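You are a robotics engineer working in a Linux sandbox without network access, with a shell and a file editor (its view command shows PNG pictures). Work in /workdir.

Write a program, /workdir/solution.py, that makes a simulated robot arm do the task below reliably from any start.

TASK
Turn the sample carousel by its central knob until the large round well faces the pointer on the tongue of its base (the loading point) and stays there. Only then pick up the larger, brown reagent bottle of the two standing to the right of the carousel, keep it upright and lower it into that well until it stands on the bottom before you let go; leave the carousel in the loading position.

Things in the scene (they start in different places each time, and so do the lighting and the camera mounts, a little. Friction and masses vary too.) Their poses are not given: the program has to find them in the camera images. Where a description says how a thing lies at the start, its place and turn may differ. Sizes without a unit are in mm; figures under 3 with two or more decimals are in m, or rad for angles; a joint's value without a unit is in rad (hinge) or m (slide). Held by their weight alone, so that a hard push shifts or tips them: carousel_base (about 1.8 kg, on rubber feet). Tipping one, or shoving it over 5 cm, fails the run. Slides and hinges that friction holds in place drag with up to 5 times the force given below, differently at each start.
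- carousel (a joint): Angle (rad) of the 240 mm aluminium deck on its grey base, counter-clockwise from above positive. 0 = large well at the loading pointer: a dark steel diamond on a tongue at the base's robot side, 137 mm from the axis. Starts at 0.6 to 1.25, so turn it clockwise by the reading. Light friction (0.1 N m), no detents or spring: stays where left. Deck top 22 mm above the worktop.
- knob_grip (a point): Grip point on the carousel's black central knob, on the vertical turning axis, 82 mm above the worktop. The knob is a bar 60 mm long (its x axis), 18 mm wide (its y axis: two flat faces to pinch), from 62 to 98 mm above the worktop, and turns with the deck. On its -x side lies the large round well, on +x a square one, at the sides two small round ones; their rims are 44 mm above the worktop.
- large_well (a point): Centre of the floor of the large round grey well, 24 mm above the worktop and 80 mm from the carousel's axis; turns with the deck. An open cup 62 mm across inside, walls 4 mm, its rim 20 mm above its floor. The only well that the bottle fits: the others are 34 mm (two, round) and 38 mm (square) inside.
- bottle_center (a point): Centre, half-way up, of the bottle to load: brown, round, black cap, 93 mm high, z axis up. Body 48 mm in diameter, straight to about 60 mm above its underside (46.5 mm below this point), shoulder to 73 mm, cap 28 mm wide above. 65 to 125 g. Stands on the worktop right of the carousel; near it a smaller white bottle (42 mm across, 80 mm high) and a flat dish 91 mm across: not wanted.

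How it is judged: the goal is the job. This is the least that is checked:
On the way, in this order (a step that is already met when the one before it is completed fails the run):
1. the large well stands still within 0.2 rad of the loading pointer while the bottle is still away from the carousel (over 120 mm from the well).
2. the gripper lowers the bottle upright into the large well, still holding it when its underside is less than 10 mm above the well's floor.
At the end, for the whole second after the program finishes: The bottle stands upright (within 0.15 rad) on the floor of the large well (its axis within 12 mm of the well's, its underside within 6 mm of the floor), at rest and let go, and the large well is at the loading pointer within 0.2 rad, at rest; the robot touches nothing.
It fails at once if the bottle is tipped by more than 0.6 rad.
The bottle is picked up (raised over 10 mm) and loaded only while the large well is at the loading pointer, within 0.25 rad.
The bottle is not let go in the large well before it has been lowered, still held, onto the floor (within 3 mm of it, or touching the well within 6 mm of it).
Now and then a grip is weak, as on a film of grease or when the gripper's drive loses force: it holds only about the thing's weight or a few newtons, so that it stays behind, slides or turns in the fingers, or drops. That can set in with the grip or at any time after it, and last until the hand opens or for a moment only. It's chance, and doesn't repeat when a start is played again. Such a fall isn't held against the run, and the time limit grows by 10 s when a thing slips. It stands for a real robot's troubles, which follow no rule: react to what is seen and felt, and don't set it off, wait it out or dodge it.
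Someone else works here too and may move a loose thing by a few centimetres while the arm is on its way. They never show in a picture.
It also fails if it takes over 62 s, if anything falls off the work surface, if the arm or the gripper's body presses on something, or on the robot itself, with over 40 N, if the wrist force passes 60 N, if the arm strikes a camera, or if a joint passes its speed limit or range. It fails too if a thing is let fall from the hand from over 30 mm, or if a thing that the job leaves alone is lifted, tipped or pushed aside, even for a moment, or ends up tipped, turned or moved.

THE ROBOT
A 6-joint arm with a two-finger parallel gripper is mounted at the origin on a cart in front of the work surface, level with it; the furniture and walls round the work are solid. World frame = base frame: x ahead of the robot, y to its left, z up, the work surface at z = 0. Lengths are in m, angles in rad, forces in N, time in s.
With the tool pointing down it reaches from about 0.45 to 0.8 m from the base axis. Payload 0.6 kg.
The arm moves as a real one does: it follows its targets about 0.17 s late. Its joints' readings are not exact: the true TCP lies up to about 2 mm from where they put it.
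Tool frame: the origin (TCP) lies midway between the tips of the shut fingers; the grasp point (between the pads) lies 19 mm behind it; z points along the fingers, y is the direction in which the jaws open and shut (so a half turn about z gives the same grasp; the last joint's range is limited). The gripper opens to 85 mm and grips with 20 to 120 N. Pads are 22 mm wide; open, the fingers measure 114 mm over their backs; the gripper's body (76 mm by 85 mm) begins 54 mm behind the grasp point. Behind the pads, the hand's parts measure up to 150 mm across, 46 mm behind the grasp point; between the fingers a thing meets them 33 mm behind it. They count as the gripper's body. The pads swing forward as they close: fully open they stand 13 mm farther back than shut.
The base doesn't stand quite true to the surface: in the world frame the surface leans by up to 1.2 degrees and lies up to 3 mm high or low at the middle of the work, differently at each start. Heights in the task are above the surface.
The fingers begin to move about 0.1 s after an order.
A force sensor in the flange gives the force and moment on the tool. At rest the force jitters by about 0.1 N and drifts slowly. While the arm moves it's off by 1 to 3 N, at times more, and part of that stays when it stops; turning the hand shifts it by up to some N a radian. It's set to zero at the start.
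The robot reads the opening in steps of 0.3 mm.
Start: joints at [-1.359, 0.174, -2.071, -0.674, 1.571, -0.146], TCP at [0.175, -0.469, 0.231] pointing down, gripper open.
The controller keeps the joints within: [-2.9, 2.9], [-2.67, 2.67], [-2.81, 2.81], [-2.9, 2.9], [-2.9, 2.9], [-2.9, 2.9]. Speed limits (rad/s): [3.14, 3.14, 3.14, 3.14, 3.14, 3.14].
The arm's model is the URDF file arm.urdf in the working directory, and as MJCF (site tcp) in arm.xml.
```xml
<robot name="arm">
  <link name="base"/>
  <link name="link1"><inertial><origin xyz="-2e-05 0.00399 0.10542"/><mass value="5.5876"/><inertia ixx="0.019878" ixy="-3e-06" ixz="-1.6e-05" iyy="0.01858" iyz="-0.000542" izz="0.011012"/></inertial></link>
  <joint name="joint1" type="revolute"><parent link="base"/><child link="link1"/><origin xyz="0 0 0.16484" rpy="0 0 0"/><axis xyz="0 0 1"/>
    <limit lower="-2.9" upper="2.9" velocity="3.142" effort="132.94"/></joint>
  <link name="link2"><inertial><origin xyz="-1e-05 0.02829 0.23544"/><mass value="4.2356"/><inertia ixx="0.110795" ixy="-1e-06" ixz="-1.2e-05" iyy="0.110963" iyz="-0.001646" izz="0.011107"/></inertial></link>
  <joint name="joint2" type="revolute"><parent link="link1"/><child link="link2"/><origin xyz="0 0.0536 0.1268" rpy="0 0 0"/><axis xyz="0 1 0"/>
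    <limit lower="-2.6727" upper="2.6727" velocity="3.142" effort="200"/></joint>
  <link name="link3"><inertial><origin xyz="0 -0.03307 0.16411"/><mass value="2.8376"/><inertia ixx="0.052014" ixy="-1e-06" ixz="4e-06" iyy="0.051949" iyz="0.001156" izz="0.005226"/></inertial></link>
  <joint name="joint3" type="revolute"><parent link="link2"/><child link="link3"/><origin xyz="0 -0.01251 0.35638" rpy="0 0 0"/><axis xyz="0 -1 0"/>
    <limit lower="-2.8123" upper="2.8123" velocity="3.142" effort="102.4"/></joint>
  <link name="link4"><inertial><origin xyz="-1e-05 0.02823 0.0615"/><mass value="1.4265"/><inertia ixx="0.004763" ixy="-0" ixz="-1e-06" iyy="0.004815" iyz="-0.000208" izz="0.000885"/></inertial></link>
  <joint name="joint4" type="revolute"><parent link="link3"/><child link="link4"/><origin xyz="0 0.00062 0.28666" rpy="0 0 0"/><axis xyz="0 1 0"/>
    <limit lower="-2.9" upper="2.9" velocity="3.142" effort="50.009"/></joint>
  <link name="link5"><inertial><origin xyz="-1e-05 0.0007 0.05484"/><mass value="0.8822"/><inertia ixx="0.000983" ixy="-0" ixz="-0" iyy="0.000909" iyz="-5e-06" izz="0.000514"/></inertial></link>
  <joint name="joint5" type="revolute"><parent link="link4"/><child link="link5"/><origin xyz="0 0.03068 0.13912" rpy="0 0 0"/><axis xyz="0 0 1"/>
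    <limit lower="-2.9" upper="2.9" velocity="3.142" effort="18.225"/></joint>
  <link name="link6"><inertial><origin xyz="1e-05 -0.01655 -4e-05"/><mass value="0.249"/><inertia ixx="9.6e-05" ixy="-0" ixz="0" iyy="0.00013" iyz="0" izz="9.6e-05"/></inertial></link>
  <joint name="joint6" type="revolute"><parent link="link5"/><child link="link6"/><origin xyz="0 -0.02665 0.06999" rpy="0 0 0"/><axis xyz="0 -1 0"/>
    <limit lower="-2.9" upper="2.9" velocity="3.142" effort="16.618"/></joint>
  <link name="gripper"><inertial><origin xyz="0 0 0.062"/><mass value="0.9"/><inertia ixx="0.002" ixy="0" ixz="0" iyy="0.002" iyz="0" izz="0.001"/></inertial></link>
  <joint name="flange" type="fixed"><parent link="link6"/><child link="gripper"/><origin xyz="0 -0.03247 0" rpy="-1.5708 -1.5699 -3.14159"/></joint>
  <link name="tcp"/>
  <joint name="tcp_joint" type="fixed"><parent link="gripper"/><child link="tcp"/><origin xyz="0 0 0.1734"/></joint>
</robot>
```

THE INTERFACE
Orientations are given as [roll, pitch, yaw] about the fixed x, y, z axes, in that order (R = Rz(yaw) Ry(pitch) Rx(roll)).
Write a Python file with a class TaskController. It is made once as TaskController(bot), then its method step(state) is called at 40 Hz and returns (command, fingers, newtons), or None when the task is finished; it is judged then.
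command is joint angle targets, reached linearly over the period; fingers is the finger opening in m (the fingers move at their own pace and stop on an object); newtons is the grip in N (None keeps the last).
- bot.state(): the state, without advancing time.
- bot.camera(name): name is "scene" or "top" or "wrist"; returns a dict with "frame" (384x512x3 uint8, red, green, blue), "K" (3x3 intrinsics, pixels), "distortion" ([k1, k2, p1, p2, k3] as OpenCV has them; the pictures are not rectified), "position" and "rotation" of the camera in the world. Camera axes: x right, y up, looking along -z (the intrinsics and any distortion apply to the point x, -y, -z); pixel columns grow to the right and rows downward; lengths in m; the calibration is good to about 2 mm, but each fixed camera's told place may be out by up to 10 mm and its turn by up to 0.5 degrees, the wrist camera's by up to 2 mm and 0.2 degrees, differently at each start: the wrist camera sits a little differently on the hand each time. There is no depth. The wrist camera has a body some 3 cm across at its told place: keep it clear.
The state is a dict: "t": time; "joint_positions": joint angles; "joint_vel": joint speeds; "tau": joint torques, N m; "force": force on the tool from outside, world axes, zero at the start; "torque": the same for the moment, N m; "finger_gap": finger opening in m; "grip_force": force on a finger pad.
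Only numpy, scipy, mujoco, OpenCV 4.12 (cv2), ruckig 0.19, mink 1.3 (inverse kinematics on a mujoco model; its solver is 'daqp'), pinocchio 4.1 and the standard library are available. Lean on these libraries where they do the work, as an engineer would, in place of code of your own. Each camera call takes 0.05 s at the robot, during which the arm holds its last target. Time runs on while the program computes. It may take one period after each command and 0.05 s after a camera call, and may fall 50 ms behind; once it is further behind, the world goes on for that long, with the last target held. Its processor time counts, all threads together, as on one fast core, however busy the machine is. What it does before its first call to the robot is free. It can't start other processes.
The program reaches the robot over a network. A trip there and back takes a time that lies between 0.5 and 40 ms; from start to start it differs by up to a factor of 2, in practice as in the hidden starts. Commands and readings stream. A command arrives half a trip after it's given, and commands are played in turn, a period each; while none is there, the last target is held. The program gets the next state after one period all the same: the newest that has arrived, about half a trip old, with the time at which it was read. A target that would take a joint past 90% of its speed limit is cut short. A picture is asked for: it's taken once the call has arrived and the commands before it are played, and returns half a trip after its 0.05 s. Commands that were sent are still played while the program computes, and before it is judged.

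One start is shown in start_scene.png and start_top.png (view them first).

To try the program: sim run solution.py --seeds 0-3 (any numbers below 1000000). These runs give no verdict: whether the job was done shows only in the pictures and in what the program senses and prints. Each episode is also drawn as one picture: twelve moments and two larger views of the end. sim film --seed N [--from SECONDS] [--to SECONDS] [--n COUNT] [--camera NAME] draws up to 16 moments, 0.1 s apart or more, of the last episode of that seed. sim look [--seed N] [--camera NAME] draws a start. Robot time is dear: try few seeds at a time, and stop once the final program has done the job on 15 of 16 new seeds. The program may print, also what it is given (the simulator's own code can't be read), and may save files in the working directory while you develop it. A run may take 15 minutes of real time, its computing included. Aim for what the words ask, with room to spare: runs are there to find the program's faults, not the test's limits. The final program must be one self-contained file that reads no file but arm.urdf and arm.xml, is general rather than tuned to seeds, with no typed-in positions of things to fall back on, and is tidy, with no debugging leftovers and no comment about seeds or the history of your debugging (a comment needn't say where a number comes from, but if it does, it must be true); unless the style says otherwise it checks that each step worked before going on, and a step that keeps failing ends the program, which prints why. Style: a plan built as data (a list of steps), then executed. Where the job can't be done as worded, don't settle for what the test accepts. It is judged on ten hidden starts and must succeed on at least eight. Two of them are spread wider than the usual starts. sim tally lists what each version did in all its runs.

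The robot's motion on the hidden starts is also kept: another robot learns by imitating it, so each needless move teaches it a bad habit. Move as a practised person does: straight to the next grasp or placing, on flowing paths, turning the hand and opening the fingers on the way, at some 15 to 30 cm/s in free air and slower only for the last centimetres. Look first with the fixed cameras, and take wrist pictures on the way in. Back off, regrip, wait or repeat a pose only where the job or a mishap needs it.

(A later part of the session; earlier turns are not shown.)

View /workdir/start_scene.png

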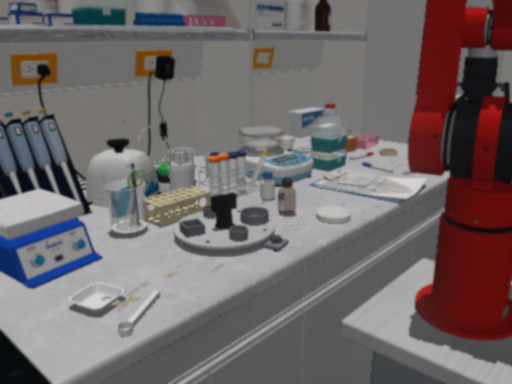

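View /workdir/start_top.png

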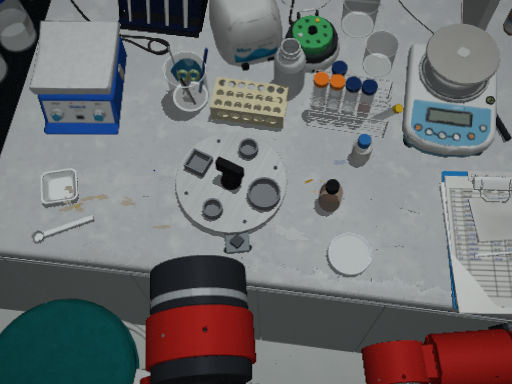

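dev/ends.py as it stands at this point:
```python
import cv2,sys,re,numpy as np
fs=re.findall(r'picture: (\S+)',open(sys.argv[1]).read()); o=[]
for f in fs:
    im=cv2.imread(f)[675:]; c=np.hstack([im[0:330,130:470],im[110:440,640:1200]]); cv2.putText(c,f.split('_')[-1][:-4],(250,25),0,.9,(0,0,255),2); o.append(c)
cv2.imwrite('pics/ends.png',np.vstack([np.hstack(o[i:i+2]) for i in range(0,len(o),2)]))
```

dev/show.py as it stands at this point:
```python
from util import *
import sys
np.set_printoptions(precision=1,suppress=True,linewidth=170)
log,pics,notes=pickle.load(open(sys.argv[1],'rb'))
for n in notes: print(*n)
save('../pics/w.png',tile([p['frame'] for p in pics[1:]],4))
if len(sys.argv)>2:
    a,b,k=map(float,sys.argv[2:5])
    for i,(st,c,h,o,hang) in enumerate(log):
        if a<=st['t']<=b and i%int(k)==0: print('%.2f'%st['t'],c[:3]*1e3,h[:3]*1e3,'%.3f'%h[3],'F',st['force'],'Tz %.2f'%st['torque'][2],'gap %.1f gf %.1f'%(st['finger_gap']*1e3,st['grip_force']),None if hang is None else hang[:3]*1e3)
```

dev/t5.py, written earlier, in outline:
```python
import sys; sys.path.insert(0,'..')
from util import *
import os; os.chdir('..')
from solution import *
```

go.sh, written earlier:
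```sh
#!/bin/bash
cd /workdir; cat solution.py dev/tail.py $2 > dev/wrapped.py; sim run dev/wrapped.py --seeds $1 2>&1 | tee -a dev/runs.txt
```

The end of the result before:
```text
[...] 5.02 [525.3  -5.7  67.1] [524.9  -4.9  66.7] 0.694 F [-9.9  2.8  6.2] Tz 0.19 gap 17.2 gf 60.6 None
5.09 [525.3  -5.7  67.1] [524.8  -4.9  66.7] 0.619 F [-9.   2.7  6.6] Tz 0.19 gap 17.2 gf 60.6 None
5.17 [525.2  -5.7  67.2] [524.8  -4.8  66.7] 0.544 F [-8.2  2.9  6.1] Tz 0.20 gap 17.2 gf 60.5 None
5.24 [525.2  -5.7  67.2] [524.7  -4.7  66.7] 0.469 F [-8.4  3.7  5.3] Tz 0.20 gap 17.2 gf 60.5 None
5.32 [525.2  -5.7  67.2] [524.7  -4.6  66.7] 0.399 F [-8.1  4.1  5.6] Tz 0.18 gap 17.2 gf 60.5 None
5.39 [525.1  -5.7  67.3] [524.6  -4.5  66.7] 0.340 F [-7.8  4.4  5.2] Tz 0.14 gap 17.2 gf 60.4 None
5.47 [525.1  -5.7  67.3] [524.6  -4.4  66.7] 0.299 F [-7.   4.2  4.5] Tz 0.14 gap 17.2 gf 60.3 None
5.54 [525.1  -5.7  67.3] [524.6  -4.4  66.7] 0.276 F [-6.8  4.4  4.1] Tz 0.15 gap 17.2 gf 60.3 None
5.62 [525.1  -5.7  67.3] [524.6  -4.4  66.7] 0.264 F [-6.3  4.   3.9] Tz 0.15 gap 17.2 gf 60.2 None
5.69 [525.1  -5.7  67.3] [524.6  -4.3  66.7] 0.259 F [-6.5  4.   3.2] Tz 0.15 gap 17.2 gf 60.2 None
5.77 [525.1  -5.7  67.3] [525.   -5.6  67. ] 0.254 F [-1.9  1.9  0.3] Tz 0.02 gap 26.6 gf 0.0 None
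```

```bash
cd /workdir; sim run solution.py --seeds 200-207 > dev/final2.txt; grep -v drawn dev/final2.txt | grep -v printed; python dev/ends.py dev/final2.txt
```

View /workdir/pics/ends.png

```text
seed 200: ran (15.26 s, 0.2 s of it while the program computed)
  peaks (forces smoothed over 0.04 s; joint_speed as a share of its limit): {'wrist_N': 7.56, 'joint_speed': 0.32}
    Done at 14.0 s.
seed 201: ran (15.58 s, 0.19 s of it while the program computed)
  peaks (forces smoothed over 0.04 s; joint_speed as a share of its limit): {'wrist_N': 10.46, 'joint_speed': 0.32}
    Done at 14.3 s.
seed 202: ran (16.13 s, 0.22 s of it while the program computed)
  peaks (forces smoothed over 0.04 s; joint_speed as a share of its limit): {'wrist_N': 12.37, 'joint_speed': 0.32}
    Done at 14.8 s.
seed 203: ran (17.32 s, 0.17 s of it while the program computed)
  peaks (forces smoothed over 0.04 s; joint_speed as a share of its limit): {'wrist_N': 13.3, 'joint_speed': 0.32}; upsets: ['reagent_bottle was moved 23 mm at 7.1 s']
    9.7 s, 'lift it' failed: the bottle slipped out of the fingers
    Done at 16.0 s.
seed 204: ran (14.4 s, 0.17 s of it while the program computed)
  peaks (forces smoothed over 0.04 s; joint_speed as a share of its limit): {'wrist_N': 8.74, 'joint_speed': 0.31}
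    Done at 13.1 s.
seed 205: ran (14.32 s, 0.2 s of it while the program computed)
  peaks (forces smoothed over 0.04 s; joint_speed as a share of its limit): {'wrist_N': 7.36, 'joint_speed': 0.32}; upsets: ['reagent_bottle was moved 21 mm at 6.6 s']
    Done at 13.0 s.
seed 206: ran (15.62 s, 0.21 s of it while the program computed)
  peaks (forces smoothed over 0.04 s; joint_speed as a share of its limit): {'wrist_N': 12.59, 'joint_speed': 0.32}; upsets: ['reagent_bottle was moved 22 mm at 7.5 s']
    Done at 14.3 s.
seed 207: ran (14.42 s, 0.15 s of it while the program computed)
  peaks (forces smoothed over 0.04 s; joint_speed as a share of its limit): {'wrist_N': 8.55, 'joint_speed': 0.32}; upsets: ['reagent_bottle was moved 16 mm at 2.0 s']
    Done at 13.1 s.
8 run
```

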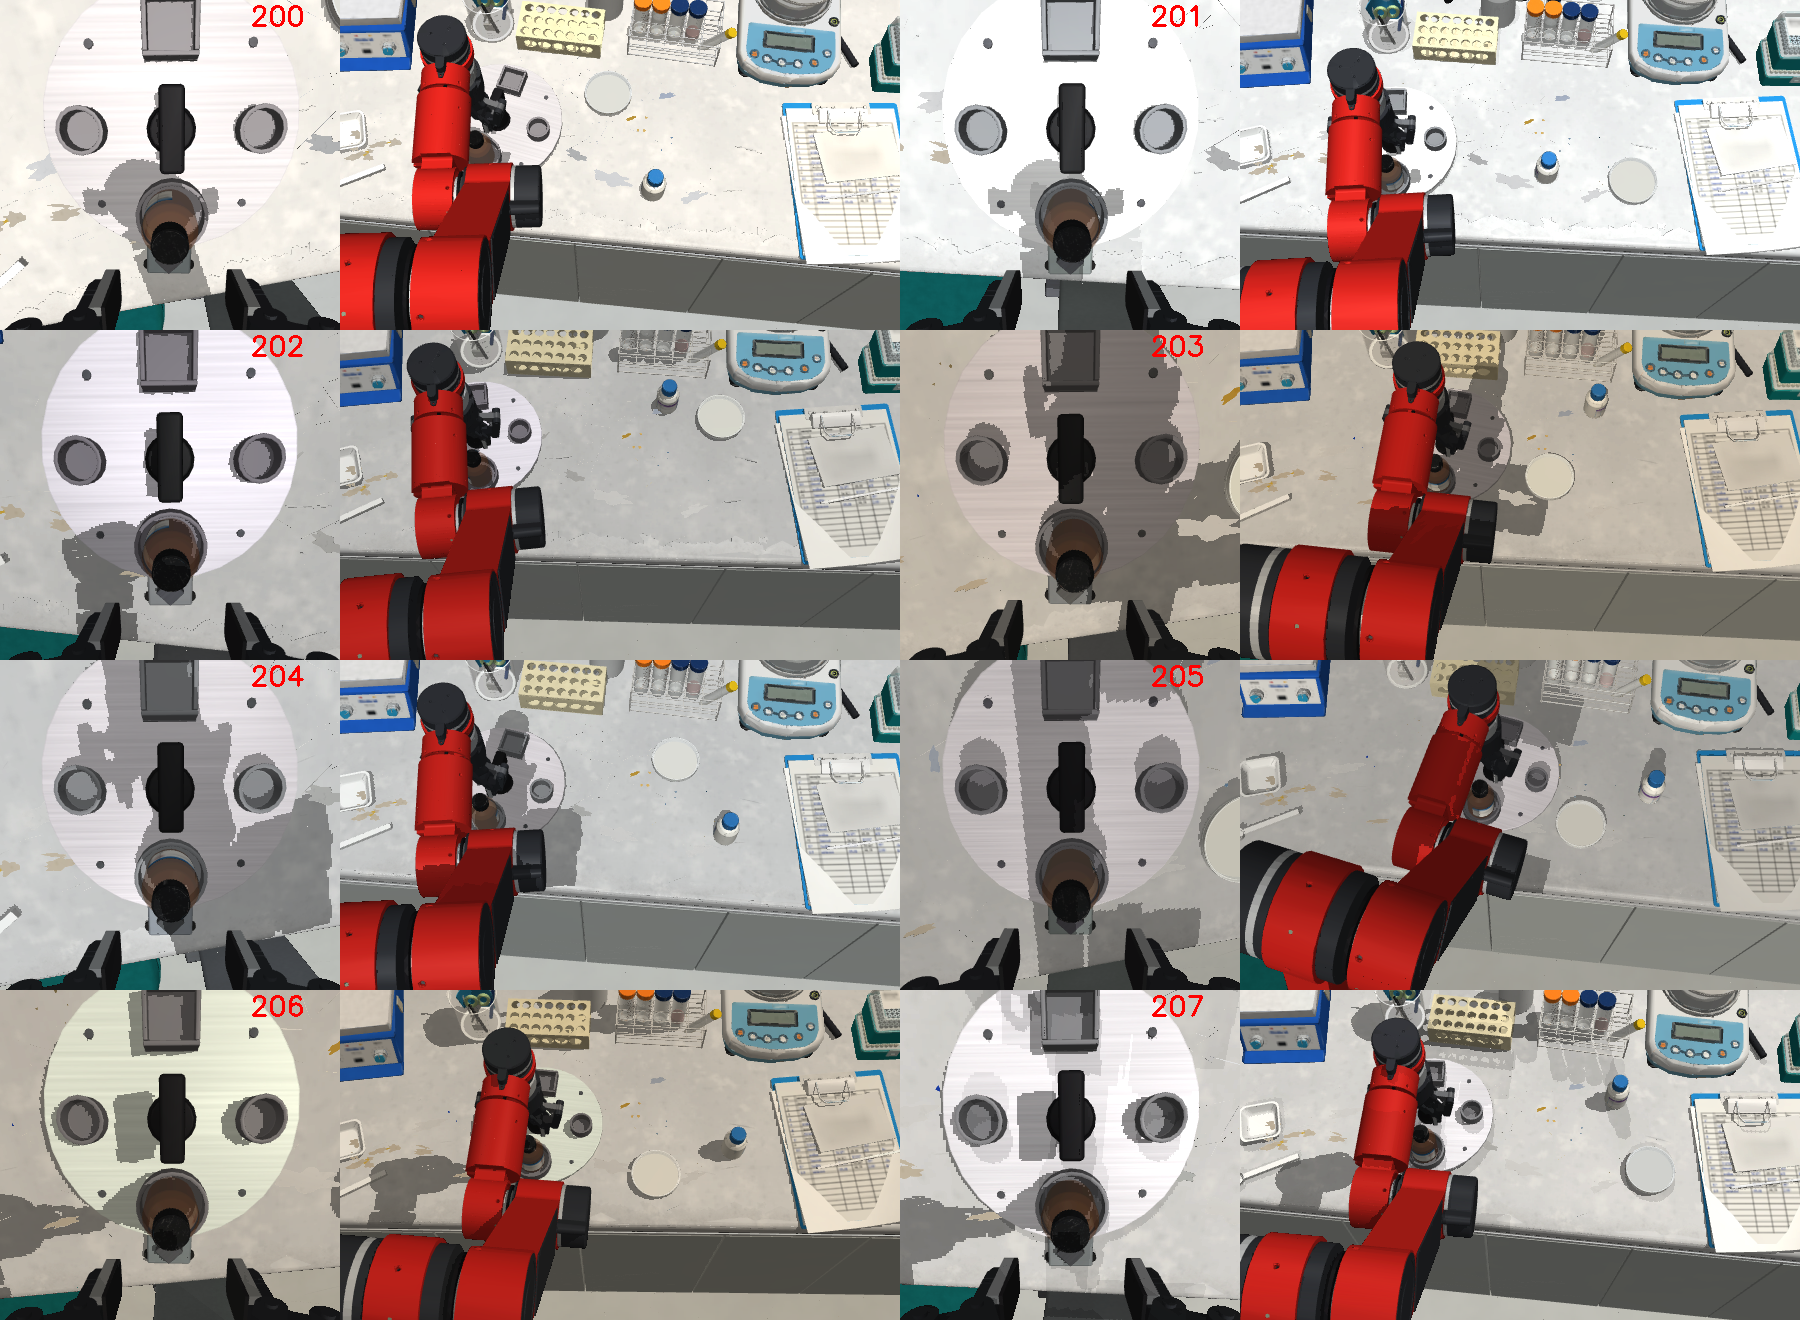

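```bash
cd /workdir; sim run solution.py --seeds 208-215 > dev/final3.txt; grep -v drawn dev/final3.txt | grep -v printed; python dev/ends.py dev/final3.txt
```

View /workdir/pics/ends.png

```text
seed 208: ran (14.84 s, 0.17 s of it while the program computed)
  peaks (forces smoothed over 0.04 s; joint_speed as a share of its limit): {'wrist_N': 23.65, 'joint_speed': 0.32}
    Done at 13.5 s.
seed 209: ran (14.81 s, 0.14 s of it while the program computed)
  peaks (forces smoothed over 0.04 s; joint_speed as a share of its limit): {'wrist_N': 8.87, 'joint_speed': 0.31}
    Done at 13.5 s.
seed 210: ran (14.1 s, 0.22 s of it while the program computed)
  peaks (forces smoothed over 0.04 s; joint_speed as a share of its limit): {'wrist_N': 9.27, 'joint_speed': 0.31}; upsets: ['reagent_bottle was moved 23 mm at 2.4 s']
    Done at 12.8 s.
seed 211: ran (14.35 s, 0.28 s of it while the program computed)
  peaks (forces smoothed over 0.04 s; joint_speed as a share of its limit): {'wrist_N': 7.39, 'joint_speed': 0.32}; upsets: ['reagent_bottle was moved 22 mm at 6.6 s']
    Done at 13.1 s.
seed 212: ran (20.01 s, 0.41 s of it while the program computed)
  peaks (forces smoothed over 0.04 s; joint_speed as a share of its limit): {'wrist_N': 7.76, 'joint_speed': 0.31}
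    4.7 s, 'reach for the knob' failed: the carousel with its pointer was not where it was expected
    Done at 18.7 s.
seed 213: ran (14.52 s, 0.23 s of it while the program computed)
  peaks (forces smoothed over 0.04 s; joint_speed as a share of its limit): {'wrist_N': 11.26, 'joint_speed': 0.32}
    Done at 13.2 s.
seed 214: ran (15.95 s, 0.21 s of it while the program computed)
  peaks (forces smoothed over 0.04 s; joint_speed as a share of its limit): {'wrist_N': 20.94, 'joint_speed': 0.32}; upsets: ['reagent_bottle was moved 24 mm at 7.6 s']
    Done at 14.6 s.
seed 215: ran (15.37 s, 0.3 s of it while the program computed)
  peaks (forces smoothed over 0.04 s; joint_speed as a share of its limit): {'wrist_N': 10.32, 'joint_speed': 0.32}; upsets: ['reagent_bottle was moved 25 mm at 7.5 s']
    Done at 14.1 s.
8 run
```

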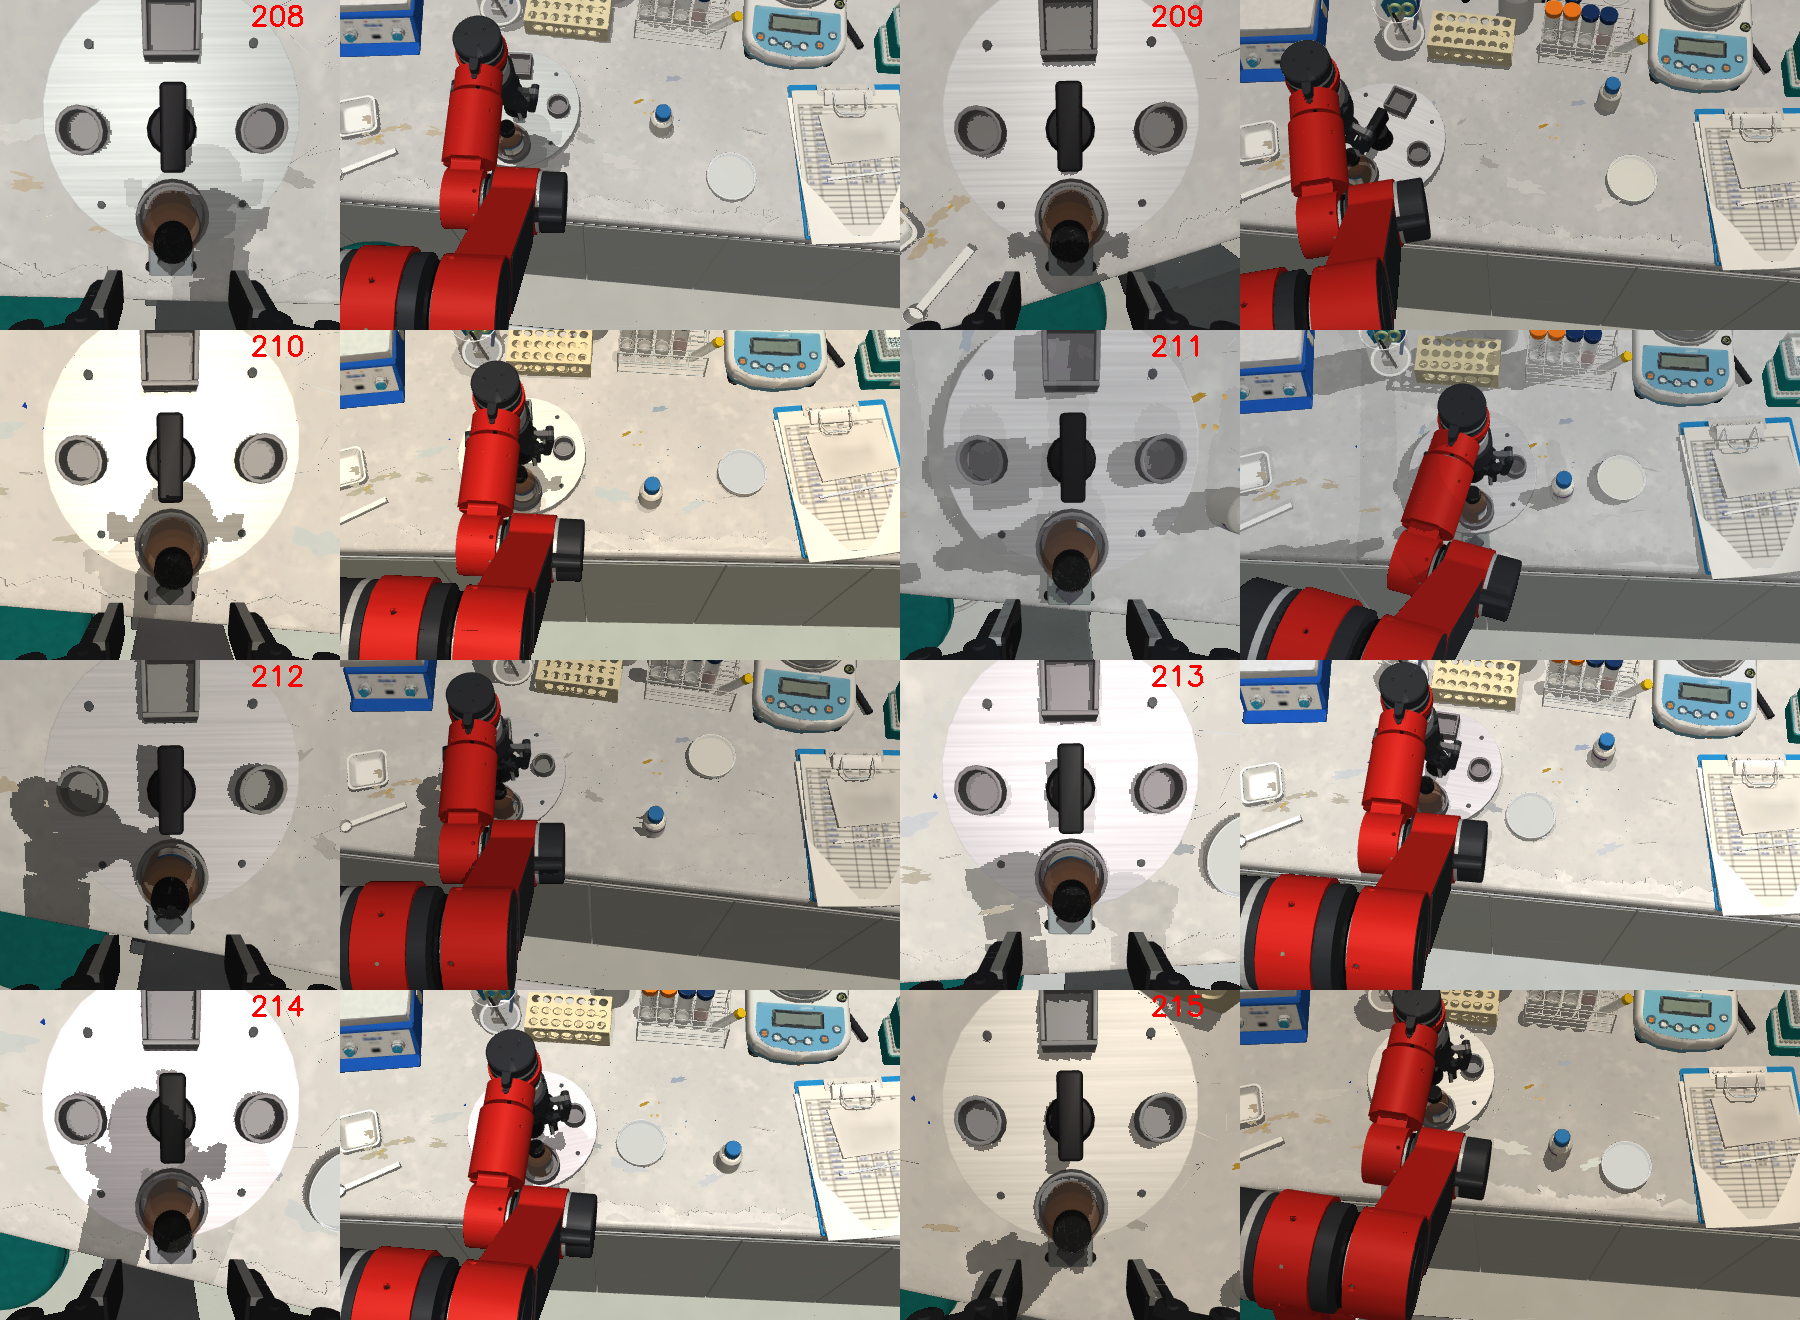

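```bash
cd /workdir; dev/go.sh 212; cd dev; f=$(grep -o '/workdir/data/run_[0-9]*.pkl' runs.txt | tail -1); python show.py $f | head -20; cat > t8.py <<'E'
from t5 import *
import sys
fs=sorted(glob.glob('data/run*'))
for f in fs[-1:]+fs[2:-1]:
    log,pics,notes,V=views(f)
    tr=[n for n in notes if n[3]=='track' and n[4]=='car']
    o=[]
    for n in tr:
        v=V[n[2]-2]; pose=np.array(n[6])/[1e3,1e3,1e3,1]
        o.append('%.2f'%fit(v,CAROUSEL,pose)[1])
    print(f[-10:],*o,'| bot',*['%.2f'%fit(V[n[2]-2],BOTTLE,np.array(n[6])/[1e3,1e3,1e3,1])[1] for n in notes if n[3]=='track' and n[4]=='bot' and n[5]])
log,pics,notes,V=views(fs[-1]); tr=[n for n in notes if n[3]=='track' and n[4]=='car']; ims=[]
for n in tr[:4]:
    v=V[n[2]-2]; pose=np.array(n[6])/[1e3,1e3,1e3,1]; im=cv2.resize(v.frame,None,fx=2,fy=2)
    for u in v.project(placed(outline(v,CAROUSEL,pose)[0],pose)): cv2.circle(im,tuple(((u+.5)*2-.5).round().astype(int).tolist()),1,(255,0,0),-1)
    ims.append(im)
save('pics/a.png',tile(ims,2))
E
python t8.py
```

View /workdir/pics/a.png

```text
seed 212: ran (24.09 s, 0.34 s of it while the program computed)
  peaks (forces smoothed over 0.04 s; joint_speed as a share of its limit): {'wrist_N': 6.23, 'joint_speed': 0.31}
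  printed:
    4.6 s, 'reach for the knob' failed: the carousel with its pointer was not where it was expected
    6.7 s, 'reach for the knob' failed: the carousel with its pointer was not where it was expected
    15.3 s, 'lift it' failed: the bottle slipped out of the fingers
    Done at 22.8 s.
    /workdir/data/run_1799225705644.pkl misalign 0.006 pointer 16.4/8.0 bottle-well [ 1.9  0.4 -2.2]
seed 212 drawn, picture: /workdir/pics/film_67_212.png
1 run
0.0 0 -1 STEP survey the bench
0.13 1 1 STEP reach for the knob
2.81 99 2 track car True [519.534, 146.887, -2.068, 0.933] hand [459.4, 25.0, 155.6, 0.5]
2.92 101 2 track bot False [480.0, -363.017, -2.068, 0.0] hand [459.4, 25.0, 155.6, 0.5]
3.4 120 3 track car False [519.534, 146.887, -2.068, 0.933] hand [516.3, 135.7, 137.8, 0.9]
4.41 158 4 track car True [519.796, 144.73, 1.754, 0.909] hand [520.2, 147.1, 234.9, 0.9]
4.58 160 4 track bot False [480.0, -363.017, 1.754, 0.0] hand [520.2, 147.1, 234.9, 0.9]
4.58 160 4 STEP reach for the knob
4.83 170 5 track car True [520.033, 144.38, 1.987, 0.908] hand [520.0, 147.4, 239.0, 0.9]
4.94 172 5 track bot False [480.0, -363.017, 1.987, 0.0] hand [520.0, 147.4, 239.0, 0.9]
5.47 193 6 track car False [520.033, 144.38, 1.987, 0.908] hand [519.8, 145.4, 150.0, 0.9]
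6.48 231 7 track car True [520.047, 144.128, 2.174, 0.907] hand [520.4, 144.5, 235.5, 0.9]
6.65 233 7 track bot False [480.0, -363.017, 2.174, 0.0] hand [520.4, 144.5, 235.5, 0.9]
6.65 233 7 STEP reach for the knob
6.9 243 8 track car True [520.16, 144.029, 2.118, 0.908] hand [520.5, 144.4, 239.0, 0.9]
7.01 245 8 track bot False [480.0, -363.017, 2.118, 0.0] hand [520.5, 144.4, 239.0, 0.9]
7.53 266 9 track car True [520.365, 143.988, 1.576, 0.909] hand [520.2, 144.0, 150.0, 0.9]
7.64 268 9 track bot False [480.0, -363.017, 1.576, 0.0] hand [520.2, 144.0, 150.0, 0.9]
8.22 291 10 track car True [520.365, 143.369, 2.197, 0.913] hand [520.8, 144.0, 75.8, 0.9]
8.22 291 10 STEP pinch the knob
705644.pkl 0.55 0.48 0.58 0.57 0.54 0.56 0.59 0.54 0.69 0.53 0.59 0.62 0.85 | bot 0.65 0.89 0.92 0.94 0.93 0.90 0.81
384412.pkl 0.72 0.66 0.64 0.72 0.79 | bot 0.89 0.85 0.76
386053.pkl 0.84 0.85 0.74 0.73 0.85 | bot 0.93 0.80 0.85
392326.pkl 0.91 0.82 0.73 0.77 0.90 | bot 0.99 0.97 0.89 0.91 0.88 0.87
397442.pkl 0.73 0.86 0.71 0.74 0.73 | bot 0.83 0.92 0.90 0.80
415355.pkl 0.84 0.86 0.67 0.67 0.83 | bot 0.99 0.92 0.95 0.88 0.79
418315.pkl 0.81 0.81 0.63 0.79 0.89 | bot 0.84 0.83 0.89 0.86 0.80
422731.pkl 0.88 0.83 0.74 0.73 0.82 | bot 0.96 0.96 0.97 0.90 0.85
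439439.pkl 0.85 0.84 0.77 0.82 0.88 | bot 0.93 0.92 0.94 0.83
643207.pkl 0.82 0.77 0.60 0.82 0.64 0.75 0.86 0.84 | bot 0.90 0.87 0.92 0.87 0.77
645234.pkl 0.93 0.90 0.73 0.79 0.95 0.92 | bot 0.94 0.96 0.98 0.90
654272.pkl 0.86 0.81 0.71 0.79 | bot 0.91 0.95 0.94 0.98 0.94
670111.pkl 0.63 0.79 0.75 0.76 0.67 0.91 | bot 0.74 0.95 0.78 0.93 0.91 0.97 1.00 0.99 0.90 0.77
680273.pkl 0.81 0.78 0.73 0.75 0.83 | bot 0.97 0.99 0.99
680615.pkl 0.50 0.74 0.72 0.67 0.55 0.82 | bot 0.65 0.80 0.82 0.76
684925.pkl 0.89 0.81 0.79 0.70 0.85 0.87 | bot 0.96 0.96 0.91 0.83 0.72
896021.pkl 0.80 0.84 0.70 0.73 0.82 0.87 | bot 0.98 0.96 0.98 0.96 0.98 0.71
896072.pkl 0.83 0.81 0.71 0.67 0.84 0.89 | bot 0.97 0.90 0.88 0.87 0.85
902727.pkl 0.73 0.81 0.73 0.77 0.76 0.89 | bot 0.66 0.94 0.88 0.89 0.93 0.90 0.91
911381.pkl 0.53 0.81 0.78 0.74 0.60 0.60 0.88 | bot 0.49 0.71 0.81 0.80 0.80
307584.pkl 0.89 0.81 0.75 0.83 0.89 0.91 | bot 1.00 0.94 0.98 0.91 0.85
312632.pkl 0.84 0.86 0.79 0.73 0.86 0.86 | bot 0.97 0.90 0.72
383178.pkl 0.89 0.80 0.76 0.82 0.91 0.92 | bot 1.00 0.98 0.96 0.91 0.86
384378.pkl 0.84 0.85 0.79 0.73 0.85 0.87 | bot 0.92 0.92 0.91 0.73
385282.pkl 0.79 0.77 0.68 0.70 0.84 0.83 | bot 0.96 0.91 0.90 0.88 0.77
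386570.pkl 0.81 0.79 0.62 0.77 0.89 0.89 | bot 0.89 0.82 0.90 0.86 0.87
```

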